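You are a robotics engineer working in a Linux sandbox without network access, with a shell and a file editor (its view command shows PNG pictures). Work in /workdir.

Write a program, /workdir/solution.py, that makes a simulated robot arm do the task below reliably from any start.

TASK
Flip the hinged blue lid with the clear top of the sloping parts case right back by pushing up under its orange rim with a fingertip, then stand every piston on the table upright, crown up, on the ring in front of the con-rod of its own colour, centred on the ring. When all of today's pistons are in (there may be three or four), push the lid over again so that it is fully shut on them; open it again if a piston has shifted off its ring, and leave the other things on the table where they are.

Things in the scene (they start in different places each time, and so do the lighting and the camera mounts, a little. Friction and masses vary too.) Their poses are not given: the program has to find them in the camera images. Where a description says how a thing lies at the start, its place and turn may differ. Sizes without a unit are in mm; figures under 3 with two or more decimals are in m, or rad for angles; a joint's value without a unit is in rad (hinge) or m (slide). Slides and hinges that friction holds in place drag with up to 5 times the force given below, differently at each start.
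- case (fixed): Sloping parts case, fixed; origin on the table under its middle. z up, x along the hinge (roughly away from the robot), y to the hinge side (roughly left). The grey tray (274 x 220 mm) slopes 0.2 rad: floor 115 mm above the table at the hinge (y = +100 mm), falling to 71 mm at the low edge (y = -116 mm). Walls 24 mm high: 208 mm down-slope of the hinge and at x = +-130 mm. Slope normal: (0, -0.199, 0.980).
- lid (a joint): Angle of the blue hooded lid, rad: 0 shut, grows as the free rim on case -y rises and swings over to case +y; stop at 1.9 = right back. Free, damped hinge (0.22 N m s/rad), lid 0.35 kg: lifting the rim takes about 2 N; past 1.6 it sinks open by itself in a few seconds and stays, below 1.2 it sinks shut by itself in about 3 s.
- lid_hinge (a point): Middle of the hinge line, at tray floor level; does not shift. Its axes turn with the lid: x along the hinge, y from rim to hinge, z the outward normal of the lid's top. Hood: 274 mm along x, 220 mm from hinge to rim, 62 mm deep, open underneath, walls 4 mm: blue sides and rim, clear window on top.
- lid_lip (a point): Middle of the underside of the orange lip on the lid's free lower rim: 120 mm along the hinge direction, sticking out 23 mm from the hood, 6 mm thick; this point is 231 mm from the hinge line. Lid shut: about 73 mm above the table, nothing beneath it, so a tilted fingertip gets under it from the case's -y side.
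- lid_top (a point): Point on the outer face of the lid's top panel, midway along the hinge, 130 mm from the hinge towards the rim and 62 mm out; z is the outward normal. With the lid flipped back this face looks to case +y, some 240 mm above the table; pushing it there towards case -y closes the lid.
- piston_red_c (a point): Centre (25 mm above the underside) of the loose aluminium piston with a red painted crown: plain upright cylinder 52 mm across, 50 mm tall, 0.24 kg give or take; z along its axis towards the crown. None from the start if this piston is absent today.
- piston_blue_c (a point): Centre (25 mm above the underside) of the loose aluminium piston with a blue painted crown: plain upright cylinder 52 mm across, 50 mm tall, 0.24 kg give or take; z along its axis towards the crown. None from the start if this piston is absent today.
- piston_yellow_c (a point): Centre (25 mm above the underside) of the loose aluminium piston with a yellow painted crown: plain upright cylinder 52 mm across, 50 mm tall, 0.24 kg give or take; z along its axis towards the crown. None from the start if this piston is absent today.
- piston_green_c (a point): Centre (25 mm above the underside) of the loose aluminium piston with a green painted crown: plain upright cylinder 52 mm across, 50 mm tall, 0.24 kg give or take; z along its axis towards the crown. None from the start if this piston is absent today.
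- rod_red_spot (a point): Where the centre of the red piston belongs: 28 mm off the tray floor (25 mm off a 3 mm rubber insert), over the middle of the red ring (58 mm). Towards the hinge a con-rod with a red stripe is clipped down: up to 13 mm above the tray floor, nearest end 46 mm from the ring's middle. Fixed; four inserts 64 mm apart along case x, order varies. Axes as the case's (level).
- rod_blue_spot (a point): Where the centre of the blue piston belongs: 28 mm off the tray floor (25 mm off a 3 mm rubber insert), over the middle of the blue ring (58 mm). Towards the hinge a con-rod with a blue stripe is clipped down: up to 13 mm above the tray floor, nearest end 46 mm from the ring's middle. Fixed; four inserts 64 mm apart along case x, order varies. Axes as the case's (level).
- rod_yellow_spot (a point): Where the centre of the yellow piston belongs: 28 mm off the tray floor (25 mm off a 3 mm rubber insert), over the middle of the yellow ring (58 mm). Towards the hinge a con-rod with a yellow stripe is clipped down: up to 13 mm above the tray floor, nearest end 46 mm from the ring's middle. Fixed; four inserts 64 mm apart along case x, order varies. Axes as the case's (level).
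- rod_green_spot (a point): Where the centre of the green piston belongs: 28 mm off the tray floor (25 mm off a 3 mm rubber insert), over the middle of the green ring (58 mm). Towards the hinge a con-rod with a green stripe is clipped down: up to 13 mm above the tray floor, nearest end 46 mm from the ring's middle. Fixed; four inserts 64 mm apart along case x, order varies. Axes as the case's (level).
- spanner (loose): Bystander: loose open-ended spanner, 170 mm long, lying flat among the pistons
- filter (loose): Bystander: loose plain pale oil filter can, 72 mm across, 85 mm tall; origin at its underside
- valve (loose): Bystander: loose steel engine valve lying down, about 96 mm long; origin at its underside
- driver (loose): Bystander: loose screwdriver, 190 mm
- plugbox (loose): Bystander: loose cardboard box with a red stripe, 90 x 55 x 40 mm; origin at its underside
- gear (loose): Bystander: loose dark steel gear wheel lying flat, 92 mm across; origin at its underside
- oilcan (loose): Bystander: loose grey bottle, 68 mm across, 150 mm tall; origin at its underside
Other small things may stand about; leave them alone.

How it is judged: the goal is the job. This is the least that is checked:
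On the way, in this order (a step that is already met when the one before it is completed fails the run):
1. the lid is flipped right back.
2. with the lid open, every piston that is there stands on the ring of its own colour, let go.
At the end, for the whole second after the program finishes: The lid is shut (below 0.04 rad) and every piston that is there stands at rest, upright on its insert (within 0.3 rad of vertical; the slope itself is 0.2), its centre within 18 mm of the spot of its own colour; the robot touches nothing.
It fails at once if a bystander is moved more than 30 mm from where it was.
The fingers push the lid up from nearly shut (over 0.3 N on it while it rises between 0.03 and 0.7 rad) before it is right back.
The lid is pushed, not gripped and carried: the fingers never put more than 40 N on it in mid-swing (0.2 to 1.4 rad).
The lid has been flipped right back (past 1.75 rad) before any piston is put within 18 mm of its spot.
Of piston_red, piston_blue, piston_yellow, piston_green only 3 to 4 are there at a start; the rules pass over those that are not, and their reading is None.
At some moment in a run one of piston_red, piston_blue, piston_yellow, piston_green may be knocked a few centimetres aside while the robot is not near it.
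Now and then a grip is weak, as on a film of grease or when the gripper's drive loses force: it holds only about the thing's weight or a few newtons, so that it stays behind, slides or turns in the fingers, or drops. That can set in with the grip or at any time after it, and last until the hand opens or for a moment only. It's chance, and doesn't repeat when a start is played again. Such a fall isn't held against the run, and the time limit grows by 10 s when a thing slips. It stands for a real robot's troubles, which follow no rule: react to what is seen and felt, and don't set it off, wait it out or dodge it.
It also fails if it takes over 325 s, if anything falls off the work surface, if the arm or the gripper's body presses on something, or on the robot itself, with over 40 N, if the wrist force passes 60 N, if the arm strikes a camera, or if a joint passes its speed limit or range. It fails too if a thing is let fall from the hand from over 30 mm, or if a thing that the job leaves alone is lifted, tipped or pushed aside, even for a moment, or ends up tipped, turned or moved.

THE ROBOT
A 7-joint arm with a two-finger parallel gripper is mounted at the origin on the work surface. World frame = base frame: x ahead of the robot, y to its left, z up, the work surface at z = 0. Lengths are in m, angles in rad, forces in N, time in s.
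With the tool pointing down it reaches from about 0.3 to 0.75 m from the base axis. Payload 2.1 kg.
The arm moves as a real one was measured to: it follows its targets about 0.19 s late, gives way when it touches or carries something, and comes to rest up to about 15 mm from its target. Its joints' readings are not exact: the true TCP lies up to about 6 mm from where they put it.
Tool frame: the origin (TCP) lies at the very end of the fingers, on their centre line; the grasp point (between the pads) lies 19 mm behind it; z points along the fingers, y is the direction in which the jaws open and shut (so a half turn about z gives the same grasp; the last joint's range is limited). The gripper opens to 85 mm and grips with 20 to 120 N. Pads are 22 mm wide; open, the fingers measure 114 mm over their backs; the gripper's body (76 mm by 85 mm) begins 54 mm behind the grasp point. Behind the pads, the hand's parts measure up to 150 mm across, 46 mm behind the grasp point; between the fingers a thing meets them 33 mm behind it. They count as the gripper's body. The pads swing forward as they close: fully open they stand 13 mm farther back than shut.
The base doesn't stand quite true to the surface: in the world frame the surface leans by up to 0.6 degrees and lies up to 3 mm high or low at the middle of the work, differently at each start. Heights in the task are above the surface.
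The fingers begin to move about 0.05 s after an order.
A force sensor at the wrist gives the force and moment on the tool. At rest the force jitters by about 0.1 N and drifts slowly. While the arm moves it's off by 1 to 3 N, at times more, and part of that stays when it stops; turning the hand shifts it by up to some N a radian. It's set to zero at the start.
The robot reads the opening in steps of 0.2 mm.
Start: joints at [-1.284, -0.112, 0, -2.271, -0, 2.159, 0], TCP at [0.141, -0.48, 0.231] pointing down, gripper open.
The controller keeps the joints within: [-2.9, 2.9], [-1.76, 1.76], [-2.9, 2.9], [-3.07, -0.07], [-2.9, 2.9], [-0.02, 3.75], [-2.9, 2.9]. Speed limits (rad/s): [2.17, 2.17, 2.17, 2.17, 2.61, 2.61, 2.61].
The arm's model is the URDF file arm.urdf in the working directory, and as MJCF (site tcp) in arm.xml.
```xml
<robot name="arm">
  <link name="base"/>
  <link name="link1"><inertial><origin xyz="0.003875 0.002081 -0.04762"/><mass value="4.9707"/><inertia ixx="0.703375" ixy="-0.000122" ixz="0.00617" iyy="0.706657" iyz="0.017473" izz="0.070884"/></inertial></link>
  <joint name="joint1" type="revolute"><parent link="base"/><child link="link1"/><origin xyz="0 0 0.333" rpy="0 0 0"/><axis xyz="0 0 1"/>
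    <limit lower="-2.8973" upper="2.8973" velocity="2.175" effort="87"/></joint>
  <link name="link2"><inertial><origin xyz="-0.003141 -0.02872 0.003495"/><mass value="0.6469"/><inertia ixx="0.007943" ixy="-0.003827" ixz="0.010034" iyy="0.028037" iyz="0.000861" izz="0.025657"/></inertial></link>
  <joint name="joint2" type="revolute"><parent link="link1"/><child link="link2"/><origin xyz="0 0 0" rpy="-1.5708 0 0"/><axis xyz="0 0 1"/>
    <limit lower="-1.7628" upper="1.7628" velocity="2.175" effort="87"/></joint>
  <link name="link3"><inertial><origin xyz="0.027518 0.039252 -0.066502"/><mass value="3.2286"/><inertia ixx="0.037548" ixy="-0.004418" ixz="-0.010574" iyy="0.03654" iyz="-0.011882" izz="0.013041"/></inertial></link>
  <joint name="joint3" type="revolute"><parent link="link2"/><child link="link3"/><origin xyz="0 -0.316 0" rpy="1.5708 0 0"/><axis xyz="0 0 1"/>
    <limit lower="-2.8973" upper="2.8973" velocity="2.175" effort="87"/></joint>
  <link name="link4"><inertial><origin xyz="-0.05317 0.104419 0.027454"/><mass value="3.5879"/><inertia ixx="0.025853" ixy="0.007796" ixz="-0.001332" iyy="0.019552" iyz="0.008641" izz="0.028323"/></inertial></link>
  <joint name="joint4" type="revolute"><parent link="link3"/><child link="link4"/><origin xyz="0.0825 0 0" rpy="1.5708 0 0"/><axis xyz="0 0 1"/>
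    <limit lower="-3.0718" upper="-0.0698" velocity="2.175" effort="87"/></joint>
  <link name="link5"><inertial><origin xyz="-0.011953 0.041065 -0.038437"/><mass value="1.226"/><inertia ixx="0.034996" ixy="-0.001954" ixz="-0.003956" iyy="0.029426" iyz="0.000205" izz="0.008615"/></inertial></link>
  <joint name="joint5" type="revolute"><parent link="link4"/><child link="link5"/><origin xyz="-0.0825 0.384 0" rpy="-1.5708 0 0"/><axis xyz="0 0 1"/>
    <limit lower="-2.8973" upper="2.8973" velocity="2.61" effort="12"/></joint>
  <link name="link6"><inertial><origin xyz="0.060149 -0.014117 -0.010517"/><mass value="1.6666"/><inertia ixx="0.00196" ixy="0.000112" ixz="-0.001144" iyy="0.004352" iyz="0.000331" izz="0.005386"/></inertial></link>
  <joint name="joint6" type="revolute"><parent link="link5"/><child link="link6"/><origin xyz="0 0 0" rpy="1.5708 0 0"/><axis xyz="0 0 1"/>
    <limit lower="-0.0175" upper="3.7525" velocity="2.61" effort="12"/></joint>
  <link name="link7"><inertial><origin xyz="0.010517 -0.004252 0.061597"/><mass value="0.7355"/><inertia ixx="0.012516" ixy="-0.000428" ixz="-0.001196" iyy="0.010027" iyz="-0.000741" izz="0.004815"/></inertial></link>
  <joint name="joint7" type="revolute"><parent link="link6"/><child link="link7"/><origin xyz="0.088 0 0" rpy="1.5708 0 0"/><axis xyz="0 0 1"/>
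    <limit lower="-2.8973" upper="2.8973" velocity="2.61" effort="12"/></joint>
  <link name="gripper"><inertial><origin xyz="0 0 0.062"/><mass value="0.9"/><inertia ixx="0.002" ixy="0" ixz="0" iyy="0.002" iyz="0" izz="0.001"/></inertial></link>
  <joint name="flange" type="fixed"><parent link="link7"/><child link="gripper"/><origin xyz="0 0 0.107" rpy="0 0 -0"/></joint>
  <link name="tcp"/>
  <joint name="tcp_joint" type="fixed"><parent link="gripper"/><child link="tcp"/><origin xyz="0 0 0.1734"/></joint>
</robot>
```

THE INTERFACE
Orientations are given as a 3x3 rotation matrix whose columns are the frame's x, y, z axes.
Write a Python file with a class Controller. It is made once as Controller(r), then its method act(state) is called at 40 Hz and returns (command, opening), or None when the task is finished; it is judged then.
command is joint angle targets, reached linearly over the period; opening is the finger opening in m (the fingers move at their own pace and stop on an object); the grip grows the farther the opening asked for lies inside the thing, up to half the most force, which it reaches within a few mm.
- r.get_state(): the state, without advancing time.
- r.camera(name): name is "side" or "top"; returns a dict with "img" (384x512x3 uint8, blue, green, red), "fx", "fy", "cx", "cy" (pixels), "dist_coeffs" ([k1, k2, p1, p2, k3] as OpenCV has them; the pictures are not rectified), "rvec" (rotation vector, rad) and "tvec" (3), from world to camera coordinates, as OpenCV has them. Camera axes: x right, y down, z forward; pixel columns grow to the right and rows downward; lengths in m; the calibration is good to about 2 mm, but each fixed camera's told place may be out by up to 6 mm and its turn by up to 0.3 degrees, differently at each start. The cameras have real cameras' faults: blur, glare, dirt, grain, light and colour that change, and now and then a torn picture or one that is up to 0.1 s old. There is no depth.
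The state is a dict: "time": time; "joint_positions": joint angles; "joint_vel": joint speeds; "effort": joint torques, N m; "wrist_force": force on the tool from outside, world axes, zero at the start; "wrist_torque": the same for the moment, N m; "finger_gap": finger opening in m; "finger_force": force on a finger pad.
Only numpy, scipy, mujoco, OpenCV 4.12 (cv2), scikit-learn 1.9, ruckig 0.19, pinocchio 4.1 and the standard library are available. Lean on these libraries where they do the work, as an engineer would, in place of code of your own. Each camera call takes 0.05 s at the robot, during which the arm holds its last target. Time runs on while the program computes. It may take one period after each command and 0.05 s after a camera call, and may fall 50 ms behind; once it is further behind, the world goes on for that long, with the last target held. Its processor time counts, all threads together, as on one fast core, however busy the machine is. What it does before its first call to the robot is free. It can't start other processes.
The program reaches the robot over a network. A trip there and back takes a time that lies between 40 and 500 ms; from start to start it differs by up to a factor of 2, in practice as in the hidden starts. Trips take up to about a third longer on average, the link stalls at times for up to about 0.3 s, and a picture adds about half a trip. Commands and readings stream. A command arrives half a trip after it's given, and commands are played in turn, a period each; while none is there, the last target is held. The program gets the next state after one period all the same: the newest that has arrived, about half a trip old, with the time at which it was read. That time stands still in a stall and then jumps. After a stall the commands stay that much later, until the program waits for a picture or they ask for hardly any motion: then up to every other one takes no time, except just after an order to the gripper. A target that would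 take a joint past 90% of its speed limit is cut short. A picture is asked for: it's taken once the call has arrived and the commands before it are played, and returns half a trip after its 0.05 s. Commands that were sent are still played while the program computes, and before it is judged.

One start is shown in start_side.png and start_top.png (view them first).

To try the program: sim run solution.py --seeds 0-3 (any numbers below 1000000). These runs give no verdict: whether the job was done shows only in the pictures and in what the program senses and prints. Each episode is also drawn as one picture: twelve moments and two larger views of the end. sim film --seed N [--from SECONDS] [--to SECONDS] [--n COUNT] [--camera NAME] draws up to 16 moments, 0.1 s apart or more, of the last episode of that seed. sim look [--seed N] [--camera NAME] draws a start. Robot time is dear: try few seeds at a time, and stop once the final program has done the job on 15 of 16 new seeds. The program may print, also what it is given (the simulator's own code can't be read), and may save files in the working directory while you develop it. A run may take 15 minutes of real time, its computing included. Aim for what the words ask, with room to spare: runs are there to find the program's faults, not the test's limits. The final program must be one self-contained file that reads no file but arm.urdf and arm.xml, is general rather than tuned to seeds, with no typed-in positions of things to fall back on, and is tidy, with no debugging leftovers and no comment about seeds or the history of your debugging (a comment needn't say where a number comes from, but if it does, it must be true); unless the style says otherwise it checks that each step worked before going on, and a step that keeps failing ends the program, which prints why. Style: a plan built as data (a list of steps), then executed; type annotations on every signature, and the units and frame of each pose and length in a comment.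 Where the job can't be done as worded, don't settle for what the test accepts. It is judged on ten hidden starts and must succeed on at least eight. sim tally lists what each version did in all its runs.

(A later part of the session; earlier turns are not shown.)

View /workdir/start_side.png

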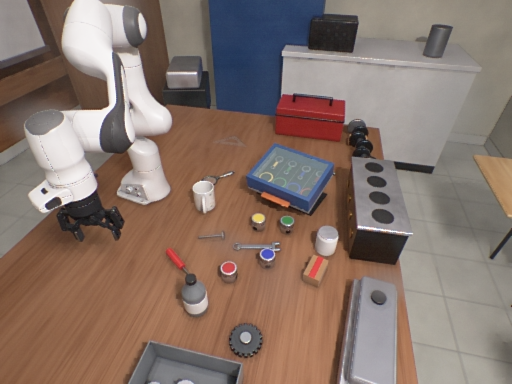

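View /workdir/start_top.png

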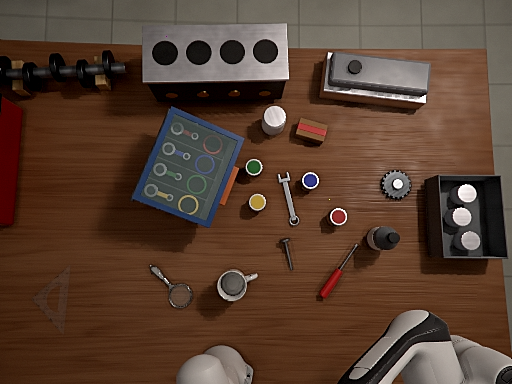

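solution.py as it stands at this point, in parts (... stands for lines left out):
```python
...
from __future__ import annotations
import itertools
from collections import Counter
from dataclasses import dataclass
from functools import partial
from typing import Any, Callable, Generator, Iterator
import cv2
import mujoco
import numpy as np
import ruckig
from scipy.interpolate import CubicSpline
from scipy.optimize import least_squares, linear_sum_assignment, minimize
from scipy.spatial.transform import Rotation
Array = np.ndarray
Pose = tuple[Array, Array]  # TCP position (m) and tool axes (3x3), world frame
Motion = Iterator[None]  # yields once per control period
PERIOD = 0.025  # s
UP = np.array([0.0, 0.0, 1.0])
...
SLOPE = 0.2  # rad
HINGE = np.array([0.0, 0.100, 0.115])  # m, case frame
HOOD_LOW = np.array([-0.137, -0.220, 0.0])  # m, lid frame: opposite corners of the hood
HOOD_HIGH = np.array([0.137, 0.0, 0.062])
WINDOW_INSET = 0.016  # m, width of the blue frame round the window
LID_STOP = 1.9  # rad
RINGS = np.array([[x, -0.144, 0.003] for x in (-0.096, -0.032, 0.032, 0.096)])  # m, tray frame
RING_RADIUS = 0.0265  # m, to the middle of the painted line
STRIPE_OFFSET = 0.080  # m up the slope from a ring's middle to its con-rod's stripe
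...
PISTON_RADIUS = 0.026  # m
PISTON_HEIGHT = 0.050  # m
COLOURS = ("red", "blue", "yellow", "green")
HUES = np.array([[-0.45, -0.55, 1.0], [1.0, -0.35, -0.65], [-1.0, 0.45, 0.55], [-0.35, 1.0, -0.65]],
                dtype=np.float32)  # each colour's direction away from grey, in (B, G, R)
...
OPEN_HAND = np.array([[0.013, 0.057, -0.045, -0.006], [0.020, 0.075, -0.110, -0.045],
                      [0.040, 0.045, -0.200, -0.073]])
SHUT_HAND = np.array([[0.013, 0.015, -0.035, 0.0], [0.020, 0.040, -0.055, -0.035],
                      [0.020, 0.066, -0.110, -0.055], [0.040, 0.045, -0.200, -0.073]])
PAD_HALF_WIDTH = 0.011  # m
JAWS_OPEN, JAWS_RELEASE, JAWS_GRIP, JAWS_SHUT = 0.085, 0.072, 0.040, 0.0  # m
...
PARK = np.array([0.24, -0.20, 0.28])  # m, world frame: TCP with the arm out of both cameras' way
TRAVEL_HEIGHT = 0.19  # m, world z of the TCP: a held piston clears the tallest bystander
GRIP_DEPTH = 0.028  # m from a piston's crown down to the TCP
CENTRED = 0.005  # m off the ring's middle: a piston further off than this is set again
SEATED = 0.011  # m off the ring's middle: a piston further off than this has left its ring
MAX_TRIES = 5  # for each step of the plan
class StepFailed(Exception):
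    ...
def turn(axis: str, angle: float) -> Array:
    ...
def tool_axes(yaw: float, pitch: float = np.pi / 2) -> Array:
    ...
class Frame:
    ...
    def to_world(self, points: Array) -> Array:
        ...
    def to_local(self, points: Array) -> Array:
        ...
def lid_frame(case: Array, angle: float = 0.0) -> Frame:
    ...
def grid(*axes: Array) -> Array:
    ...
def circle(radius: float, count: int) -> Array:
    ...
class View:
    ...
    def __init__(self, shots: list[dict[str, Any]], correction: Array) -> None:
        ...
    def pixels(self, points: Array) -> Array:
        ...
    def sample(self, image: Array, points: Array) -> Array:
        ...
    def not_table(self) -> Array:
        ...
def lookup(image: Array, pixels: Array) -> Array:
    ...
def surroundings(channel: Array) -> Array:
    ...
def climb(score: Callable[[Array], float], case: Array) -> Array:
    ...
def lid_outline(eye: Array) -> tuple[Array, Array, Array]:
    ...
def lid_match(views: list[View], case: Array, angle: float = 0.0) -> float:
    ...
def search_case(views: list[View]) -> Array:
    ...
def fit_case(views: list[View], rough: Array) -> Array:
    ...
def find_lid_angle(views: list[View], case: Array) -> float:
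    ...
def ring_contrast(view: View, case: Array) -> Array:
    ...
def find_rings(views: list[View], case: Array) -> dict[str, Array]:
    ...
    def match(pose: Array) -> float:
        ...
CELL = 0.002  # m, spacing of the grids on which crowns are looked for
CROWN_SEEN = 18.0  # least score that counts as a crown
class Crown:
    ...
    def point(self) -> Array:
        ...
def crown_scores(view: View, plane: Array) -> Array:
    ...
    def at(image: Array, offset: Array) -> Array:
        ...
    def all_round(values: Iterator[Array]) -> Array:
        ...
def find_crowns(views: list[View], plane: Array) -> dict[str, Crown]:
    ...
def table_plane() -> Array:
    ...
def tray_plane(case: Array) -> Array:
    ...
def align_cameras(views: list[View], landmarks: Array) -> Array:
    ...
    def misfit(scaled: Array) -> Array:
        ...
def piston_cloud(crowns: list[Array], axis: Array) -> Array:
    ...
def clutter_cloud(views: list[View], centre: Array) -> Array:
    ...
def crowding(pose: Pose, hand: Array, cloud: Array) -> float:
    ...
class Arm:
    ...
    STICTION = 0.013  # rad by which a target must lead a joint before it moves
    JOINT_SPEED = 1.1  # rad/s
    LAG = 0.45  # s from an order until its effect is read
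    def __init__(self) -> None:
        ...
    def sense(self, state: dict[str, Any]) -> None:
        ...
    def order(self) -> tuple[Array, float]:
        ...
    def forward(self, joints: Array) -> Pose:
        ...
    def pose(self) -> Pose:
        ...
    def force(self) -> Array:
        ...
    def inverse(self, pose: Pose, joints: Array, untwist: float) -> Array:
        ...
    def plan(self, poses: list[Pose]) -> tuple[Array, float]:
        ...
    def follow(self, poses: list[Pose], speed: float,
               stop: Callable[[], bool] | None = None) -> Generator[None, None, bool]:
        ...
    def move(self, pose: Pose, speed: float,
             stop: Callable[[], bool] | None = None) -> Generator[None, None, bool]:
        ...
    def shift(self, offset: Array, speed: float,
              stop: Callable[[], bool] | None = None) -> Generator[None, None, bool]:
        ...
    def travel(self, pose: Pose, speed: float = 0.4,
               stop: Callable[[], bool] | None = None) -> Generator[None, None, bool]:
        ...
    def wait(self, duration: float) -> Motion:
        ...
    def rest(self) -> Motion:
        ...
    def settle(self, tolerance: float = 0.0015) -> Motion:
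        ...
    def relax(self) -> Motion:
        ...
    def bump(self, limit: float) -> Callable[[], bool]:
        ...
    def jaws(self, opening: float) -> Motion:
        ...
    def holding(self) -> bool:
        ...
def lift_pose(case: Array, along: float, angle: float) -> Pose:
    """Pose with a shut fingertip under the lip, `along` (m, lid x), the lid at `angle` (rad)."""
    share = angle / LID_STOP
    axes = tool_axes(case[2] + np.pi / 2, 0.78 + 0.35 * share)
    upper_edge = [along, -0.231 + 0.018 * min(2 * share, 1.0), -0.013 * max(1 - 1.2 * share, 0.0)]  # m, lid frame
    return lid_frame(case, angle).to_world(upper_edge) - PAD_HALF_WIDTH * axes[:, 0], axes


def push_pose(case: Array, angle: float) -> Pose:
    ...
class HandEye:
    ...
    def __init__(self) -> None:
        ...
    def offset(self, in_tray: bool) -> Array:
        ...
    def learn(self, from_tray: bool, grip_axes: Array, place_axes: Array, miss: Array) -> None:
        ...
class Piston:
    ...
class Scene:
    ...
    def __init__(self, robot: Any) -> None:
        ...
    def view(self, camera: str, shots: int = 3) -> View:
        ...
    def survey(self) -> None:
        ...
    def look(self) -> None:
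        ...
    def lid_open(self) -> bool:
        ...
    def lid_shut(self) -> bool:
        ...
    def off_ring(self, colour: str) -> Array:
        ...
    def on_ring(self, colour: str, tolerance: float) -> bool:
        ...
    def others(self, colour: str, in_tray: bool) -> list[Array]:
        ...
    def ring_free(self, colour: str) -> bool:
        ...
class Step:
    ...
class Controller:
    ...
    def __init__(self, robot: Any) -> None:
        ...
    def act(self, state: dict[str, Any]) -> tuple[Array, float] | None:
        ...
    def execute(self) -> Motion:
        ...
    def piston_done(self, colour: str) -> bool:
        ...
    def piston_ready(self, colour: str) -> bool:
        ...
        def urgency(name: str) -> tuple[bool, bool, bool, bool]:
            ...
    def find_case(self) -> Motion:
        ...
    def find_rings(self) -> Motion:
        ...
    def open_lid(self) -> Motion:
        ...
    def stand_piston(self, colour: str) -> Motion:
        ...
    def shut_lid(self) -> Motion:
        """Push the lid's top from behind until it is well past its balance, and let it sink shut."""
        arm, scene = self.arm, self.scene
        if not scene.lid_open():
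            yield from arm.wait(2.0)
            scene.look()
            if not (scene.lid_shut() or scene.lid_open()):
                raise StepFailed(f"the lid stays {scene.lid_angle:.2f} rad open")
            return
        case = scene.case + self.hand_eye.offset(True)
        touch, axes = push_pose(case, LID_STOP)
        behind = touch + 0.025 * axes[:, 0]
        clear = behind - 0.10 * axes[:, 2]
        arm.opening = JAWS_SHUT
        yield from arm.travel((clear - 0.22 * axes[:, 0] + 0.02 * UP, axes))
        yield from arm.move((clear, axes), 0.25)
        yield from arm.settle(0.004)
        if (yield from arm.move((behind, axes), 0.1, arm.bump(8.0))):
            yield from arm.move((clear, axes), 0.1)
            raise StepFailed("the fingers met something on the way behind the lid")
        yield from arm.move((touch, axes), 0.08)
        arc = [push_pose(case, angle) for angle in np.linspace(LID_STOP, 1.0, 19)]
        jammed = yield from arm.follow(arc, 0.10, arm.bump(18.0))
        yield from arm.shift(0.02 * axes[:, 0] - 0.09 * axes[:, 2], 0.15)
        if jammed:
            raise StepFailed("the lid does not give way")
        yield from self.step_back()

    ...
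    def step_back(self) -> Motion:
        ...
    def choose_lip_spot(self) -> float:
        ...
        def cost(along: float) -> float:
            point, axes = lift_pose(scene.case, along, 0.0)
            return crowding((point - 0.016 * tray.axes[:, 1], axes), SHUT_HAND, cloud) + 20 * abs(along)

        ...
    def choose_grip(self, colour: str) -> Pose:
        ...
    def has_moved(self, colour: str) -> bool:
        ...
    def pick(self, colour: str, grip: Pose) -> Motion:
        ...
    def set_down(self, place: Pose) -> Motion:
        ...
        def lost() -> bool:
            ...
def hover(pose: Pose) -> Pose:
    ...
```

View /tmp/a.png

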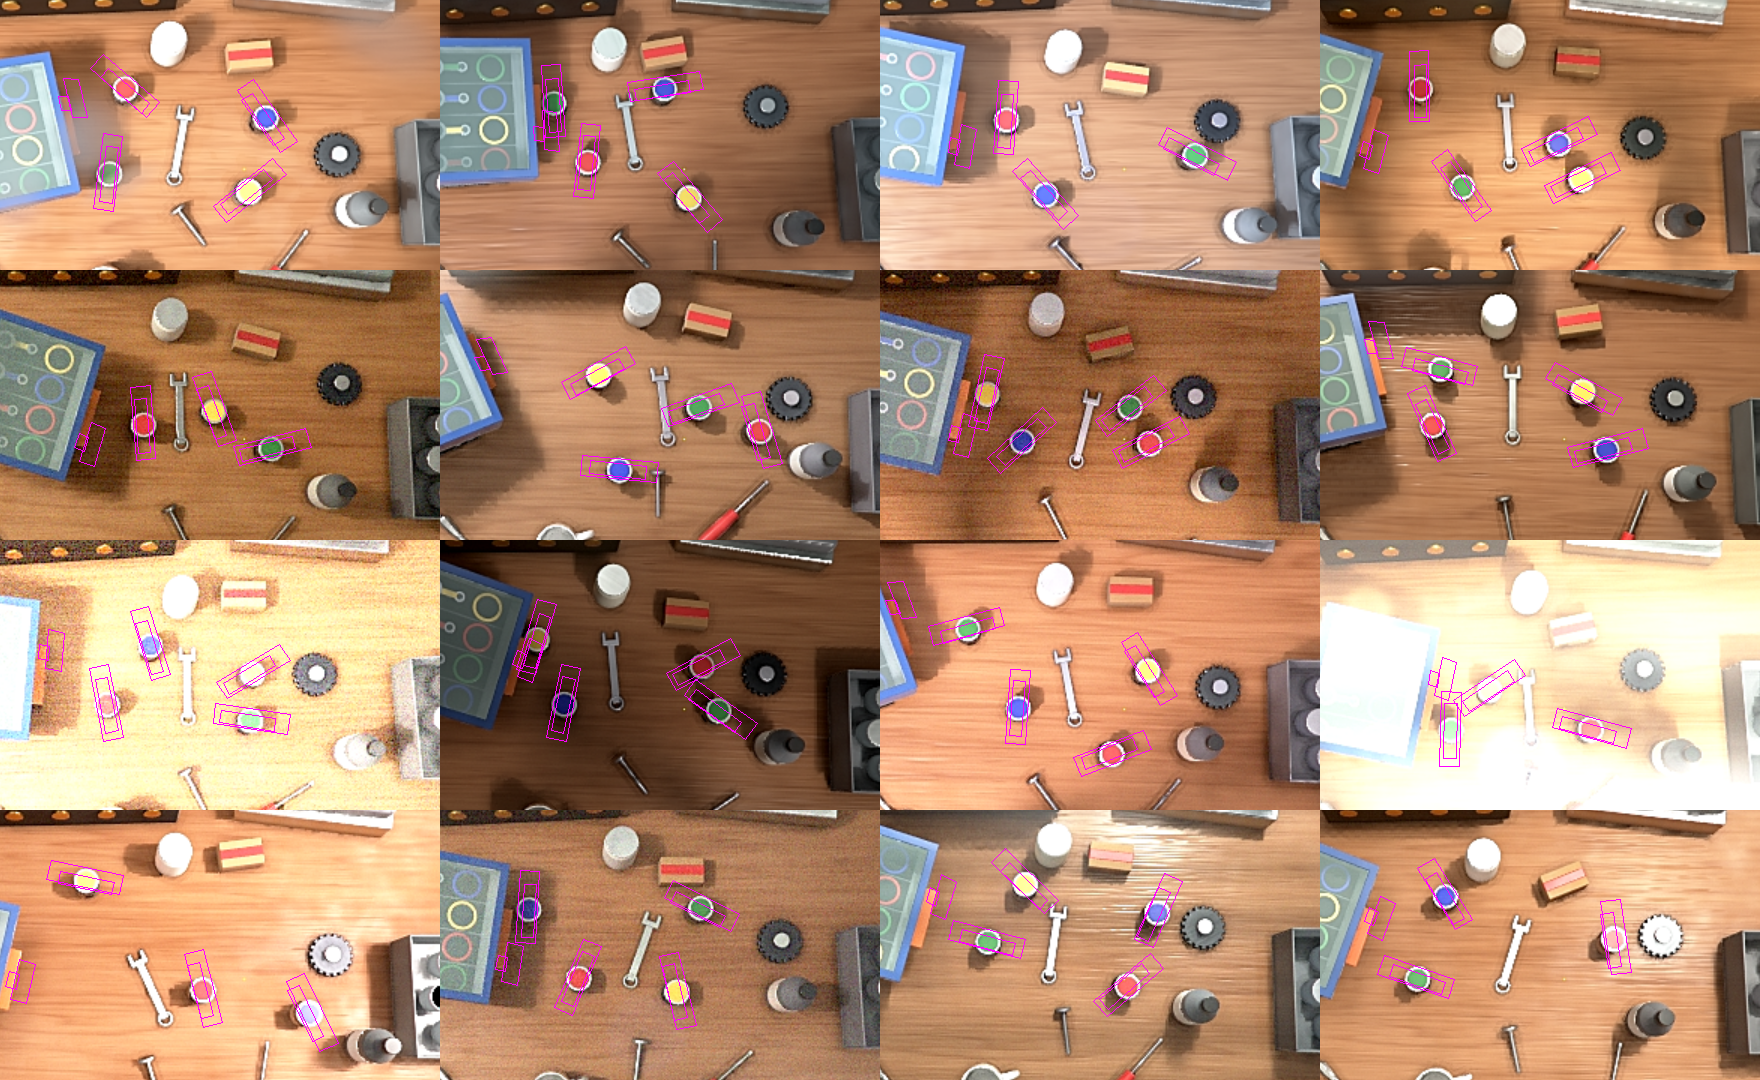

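```bash
cd /workdir; sed -i 's/ + 20 \* abs(along)/ + 4000 * along ** 2/' solution.py; cat > dev/kin.py <<'E'
import sys;sys.path.insert(0,'/workdir')
from solution import *
import solution
np.set_printoptions(suppress=True,linewidth=200,precision=2)
def run(c,g,q):
    a=c.arm;Q=[];W=[];t=a.state['time']
    for _ in g:
        t+=.025;q=a.goal+0;Q.append(q);p,R=a.forward(q);W.append([np.hypot(*a.data.xpos[6,:2]),np.hypot(*a.data.xpos[7,:2]),np.hypot(*p[:2]),a.data.xpos[6,2]])
        a.sense(dict(time=t,joint_positions=q,joint_vel=np.zeros(7),wrist_force=np.zeros(3),finger_gap=.052))
    return np.array(Q),np.array(W)
for x,y,yaw in itertools.product((.48,.62),(.1,.31),(-.45,.5)):
    c=Controller(None);q=np.array([-1.284,-.112,0,-2.271,0,2.159,0]);c.arm.sense(dict(time=0,joint_positions=q,joint_vel=q*0,wrist_force=np.zeros(3),finger_gap=.05))
    s=c.scene;s.case=np.array([x,y,yaw]);s.look=lambda:None;c.choose_lip_spot=lambda:.05 if x>.5 else -.05
    for n,ang in (('open_lid',0),('shut_lid',1.9)):
        s.lid_angle=ang
        try:
            Q,W=run(c,getattr(c,n)(),q);print(x,y,yaw,n,round(len(Q)/40),Q.min(0),Q.max(0),W.min(0),np.abs(np.diff(Q,axis=0)).max()*40//.01/100,Q[-1,2].round(2))
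        except StepFailed as e: print(x,y,yaw,n,e)
E
python dev/kin.py
```

```text
0.48 0.1 -0.45 open_lid 17 [-1.28 -0.85 -0.19 -2.83  0.    1.9  -2.71] [-0.19  0.07  0.43 -2.27  1.34  2.33 -0.  ] [0.21 0.3  0.31 0.3 ] 1.09 0.06
0.48 0.1 -0.45 shut_lid 13 [-0.77 -0.86 -0.28 -2.71 -0.22  1.67 -0.92] [ 0.28  0.12  0.51 -1.6   0.19  2.   -0.46] [0.21 0.3  0.3  0.56] 0.83 -0.28
0.48 0.1 0.5 open_lid the arm cannot reach [ 0.42 -0.2   0.23]
0.48 0.1 0.5 shut_lid the arm cannot reach [ 0.34 -0.06  0.38]
0.48 0.31 -0.45 open_lid the arm cannot reach [ 0.25 -0.14  0.23]
0.48 0.31 -0.45 shut_lid 17 [-1.28 -1.49  0.   -2.96 -0.18  1.63 -0.98] [-0.07 -0.11  1.82 -1.16  0.82  2.21 -0.  ] [0.11 0.19 0.24 0.48] 1.11 0.38
0.48 0.31 0.5 open_lid the arm cannot reach [ 0.4  -0.08  0.23]
0.48 0.31 0.5 shut_lid the arm cannot reach [0.32 0.06 0.36]
0.62 0.1 -0.45 open_lid 17 [-1.28 -0.79 -0.09 -2.7  -0.07  1.92 -2.34] [-0.    0.52  0.15 -1.6   1.1   2.32 -0.  ] [0.22 0.31 0.31 0.29] 1.09 -0.09
0.62 0.1 -0.45 shut_lid 13 [-0.59 -0.92 -0.42 -2.73 -0.75  1.86 -0.63] [ 0.34  0.32  0.64 -1.63  0.02  2.42 -0.09] [0.2  0.28 0.31 0.52] 0.89 -0.42
0.62 0.1 0.5 open_lid the arm cannot reach [ 0.55 -0.19  0.23]
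0.62 0.1 0.5 shut_lid the arm cannot reach [ 0.42 -0.1   0.36]
0.62 0.31 -0.45 open_lid 18 [-1.28 -0.81 -0.24 -2.76 -0.18  1.91 -2.35] [ 0.39  0.49  0.14 -1.35  1.47  2.55 -0.  ] [0.23 0.31 0.31 0.29] 1.1 -0.24
0.62 0.31 -0.45 shut_lid 20 [-0.42 -1.12 -0.69 -2.84 -1.46  1.48 -0.53] [ 0.85  0.93  1.33 -0.85 -0.04  2.17  0.47] [0.16 0.25 0.29 0.46] 1.06 -0.69
0.62 0.31 0.5 open_lid the arm cannot reach [ 0.52 -0.08  0.23]
0.62 0.31 0.5 shut_lid the arm cannot reach [0.41 0.04 0.36]
```

```bash
cd /workdir; python - <<'E'
s=open('solution.py').read()
s=s.replace("axes = tool_axes(case[2] + np.pi / 2, 0.78 + 0.35 * share)","axes = tool_axes(case[2] + np.pi / 2, 0.78 + 0.35 * share) @ turn(\"z\", np.pi)")
s=s.replace("to_world(upper_edge) - PAD_HALF_WIDTH","to_world(upper_edge) + PAD_HALF_WIDTH")
s=s.replace("""        yield from arm.travel((clear - 0.22 * axes[:, 0] + 0.02 * UP, axes))
        yield from arm.move((clear, axes), 0.25)
""","""        over_tray = lid_frame(case).to_world([-0.1, -0.15, 0.0])
        yield from arm.travel((np.append(over_tray[:2], clear[2] + 0.02), tool_axes(case[2] + np.pi / 4)))
        yield from arm.move((clear, axes), 0.25)
""")
open('solution.py','w').write(s)
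E
sed -i 's/(.48,.62),(.1,.31),(-.45,.5)/(.48,.62),(.1,.2,.31),(-.45,0,.5)/' dev/kin.py; python dev/kin.py
```

```text
0.48 0.1 -0.45 open_lid 17 [-1.28 -0.83 -0.34 -2.82 -0.26  1.79 -0.45] [-0.24  0.08  0.55 -2.27  1.33  2.35  1.83] [0.23 0.31 0.31 0.3 ] 1.06 -0.34
0.48 0.1 -0.45 shut_lid 13 [-0.32 -0.87 -0.34 -2.7  -0.26  1.65 -0.73] [ 0.41  0.11  0.28 -1.6   0.09  2.   -0.16] [0.21 0.3  0.3  0.56] 0.83 -0.32
0.48 0.1 0 open_lid 16 [-1.28 -0.82 -0.31 -2.7  -0.24  1.7  -0.47] [-0.24  0.34  0.39 -2.21  0.78  2.16  1.42] [0.23 0.31 0.31 0.3 ] 1.05 -0.31
0.48 0.1 0 shut_lid 13 [-0.4  -0.87 -0.31 -2.7  -0.24  1.66 -1.23] [ 0.48 -0.19  0.25 -1.96  0.07  2.   -0.47] [0.21 0.3  0.3  0.56] 0.96 -0.26
0.48 0.1 0.5 open_lid 16 [-1.28 -0.82 -0.3  -2.7  -0.23  1.4  -0.48] [-0.17  0.68  0.27 -1.52  0.5   2.16  1.  ] [0.23 0.31 0.31 0.3 ] 1.02 -0.3
0.48 0.1 0.5 shut_lid 13 [-0.51 -0.85 -0.3  -2.7  -0.23  1.67 -1.81] [ 0.53 -0.45  0.16 -2.13  0.1   1.97 -0.48] [0.21 0.3  0.3  0.56] 1.01 -0.16
0.48 0.2 -0.45 open_lid 18 [-1.28 -0.86 -0.43 -2.94 -0.34  1.8  -0.38] [-0.04  0.03  0.61 -2.27  1.67  2.44  2.07] [0.22 0.3  0.3  0.3 ] 1.06 -0.43
0.48 0.2 -0.45 shut_lid 14 [-0.19 -1.01 -0.51 -2.74 -0.41  1.69 -0.38] [ 0.65  0.25  0.37 -1.5   0.1   2.15  0.07] [0.18 0.27 0.29 0.56] 0.87 -0.51
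0.48 0.2 0 open_lid 17 [-1.28 -0.85 -0.39 -2.69 -0.31  1.76 -0.41] [-0.05  0.28  0.44 -2.27  0.97  2.25  1.62] [0.23 0.31 0.3  0.3 ] 1.05 -0.39
0.48 0.2 0 shut_lid 13 [-0.31 -0.91 -0.39 -2.71 -0.31  1.67 -1.03] [ 0.63  0.03  0.27 -1.71  0.06  2.   -0.41] [0.2  0.29 0.29 0.56] 0.92 -0.33
0.48 0.2 0.5 open_lid 17 [-1.28 -0.84 -0.37 -2.7  -0.29  1.53 -0.43] [ 0.01  0.6   0.29 -1.71  0.55  2.16  1.18] [0.23 0.31 0.3  0.3 ] 1.03 -0.37
0.48 0.2 0.5 shut_lid 14 [-0.42 -0.89 -0.37 -2.71 -0.29  1.69 -1.6 ] [ 0.68 -0.34  0.21 -2.09  0.08  2.   -0.43] [0.2  0.29 0.29 0.56] 0.98 -0.24
0.48 0.31 -0.45 open_lid 19 [-1.28 -0.91 -0.52 -2.99 -0.42  1.79 -0.3 ] [ 0.19  0.08  0.64 -2.15  2.05  2.58  2.4 ] [0.2  0.27 0.28 0.3 ] 0.99 -0.52
0.48 0.31 -0.45 shut_lid 14 [-0.07 -1.19 -0.72 -2.8  -0.78  1.57 -0.3 ] [ 0.97  0.55  0.39 -1.13  0.1   2.05  0.35] [0.16 0.24 0.27 0.53] 1.0 -0.72
0.48 0.31 0 open_lid 17 [-1.28 -0.88 -0.48 -2.69 -0.38  1.77 -0.34] [ 0.18  0.26  0.45 -2.14  1.21  2.37  1.87] [0.23 0.31 0.29 0.3 ] 1.05 -0.48
0.48 0.31 0 shut_lid 14 [-0.13 -1.07 -0.5  -2.77 -0.4   1.7  -0.63] [ 0.81  0.18  0.33 -1.64  0.06  2.25 -0.23] [0.17 0.25 0.27 0.55] 0.91 -0.5
0.48 0.31 0.5 open_lid 17 [-1.28 -0.87 -0.44 -2.69 -0.35  1.66 -0.37] [ 0.22  0.58  0.33 -1.81  0.64  2.16  1.39] [0.23 0.31 0.29 0.29] 1.04 -0.44
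0.48 0.31 0.5 shut_lid 14 [-0.32 -0.93 -0.44 -2.72 -0.35  1.69 -1.42] [ 0.81 -0.07  0.23 -1.82  0.04  2.   -0.37] [0.2  0.28 0.28 0.56] 0.96 -0.32
0.62 0.1 -0.45 open_lid 17 [-1.28 -0.82 -0.29 -2.7  -0.22  1.85 -0.49] [-0.03  0.53  0.25 -1.6   1.07  2.36  1.95] [0.23 0.31 0.31 0.29] 1.05 -0.29
0.62 0.1 -0.45 shut_lid 14 [-0.35 -0.93 -0.47 -2.73 -0.68  1.73 -0.49] [ 0.47  0.3   0.32 -1.64  0.04  2.41 -0.12] [0.2  0.29 0.31 0.52] 0.93 -0.47
0.62 0.1 0 open_lid 17 [-1.28 -0.82 -0.29 -2.7  -0.22  1.63 -0.49] [ 0.01  0.87  0.24 -1.3   0.67  2.16  1.57] [0.23 0.31 0.31 0.28] 1.01 -0.29
0.62 0.1 0 shut_lid 14 [-0.42 -0.82 -0.29 -2.7  -0.22  1.69 -1.3 ] [ 0.41  0.07  0.23 -1.74  0.01  2.16 -0.49] [0.22 0.31 0.31 0.56] 0.93 -0.23
0.62 0.1 0.5 open_lid the arm cannot reach [ 0.66 -0.11  0.23]
0.62 0.1 0.5 shut_lid 15 [-1.28 -0.79 -0.1  -2.7  -0.08  1.67 -1.94] [ 0.19 -0.02  0.35 -1.69  0.09  2.16 -0.  ] [0.22 0.31 0.31 0.51] 1.05 -0.1
0.62 0.2 -0.45 open_lid 18 [-1.28 -0.83 -0.35 -2.7  -0.27  1.87 -0.44] [ 0.14  0.49  0.3  -1.53  1.24  2.48  2.11] [0.23 0.31 0.31 0.29] 1.05 -0.35
0.62 0.2 -0.45 shut_lid 14 [-0.29 -1.05 -0.63 -2.77 -0.99  1.75 -0.44] [ 0.74  0.51  0.31 -1.42  0.05  2.28  0.2 ] [0.19 0.27 0.3  0.5 ] 0.94 -0.63
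0.62 0.2 0 open_lid 17 [-1.28 -0.83 -0.34 -2.7  -0.26  1.79 -0.45] [ 0.17  0.79  0.26 -1.38  0.75  2.16  1.71] [0.23 0.31 0.31 0.28] 1.01 -0.34
0.62 0.2 0 shut_lid 14 [-0.3  -0.91 -0.35 -2.73 -0.38  1.7  -0.94] [ 0.57  0.14  0.28 -1.76  0.02  2.45 -0.43] [0.2  0.29 0.31 0.53] 0.92 -0.35
0.62 0.2 0.5 open_lid the arm cannot reach [0.69 0.   0.23]
0.62 0.2 0.5 shut_lid 15 [-1.28 -0.8  -0.18 -2.7  -0.14  1.66 -1.75] [ 0.36  0.02  0.39 -1.65  0.12  2.16 -0.  ] [0.22 0.31 0.31 0.51] 0.98 -0.18
0.62 0.31 -0.45 open_lid 18 [-1.28 -0.86 -0.41 -2.69 -0.32  1.86 -0.39] [ 0.34  0.49  0.36 -1.36  1.42  2.61  2.28] [0.23 0.31 0.31 0.29] 1.04 -0.41
0.62 0.31 -0.45 shut_lid 15 [-0.21 -1.16 -0.73 -2.8  -1.17  1.63 -0.39] [ 1.07  0.89  0.27 -0.86  0.06  2.03  0.5 ] [0.18 0.25 0.3  0.46] 1.1 -0.73
0.62 0.31 0 open_lid 18 [-1.28 -0.85 -0.39 -2.69 -0.31  1.84 -0.41] [ 0.35  0.77  0.3  -1.17  0.83  2.21  1.87] [0.23 0.31 0.31 0.28] 0.96 -0.39
0.62 0.31 0 shut_lid 15 [-0.23 -1.08 -0.56 -2.81 -0.89  1.71 -0.41] [ 0.78  0.31  0.29 -1.65  0.03  2.61 -0.11] [0.17 0.25 0.3  0.5 ] 0.92 -0.56
0.62 0.31 0.5 open_lid the arm cannot reach [0.71 0.12 0.23]
0.62 0.31 0.5 shut_lid 16 [-1.28 -0.87 -0.23 -2.72 -0.18  1.64 -1.58] [ 0.52  0.13  0.41 -1.52  0.16  2.28 -0.  ] [0.21 0.29 0.3  0.51] 1.0 -0.23
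```

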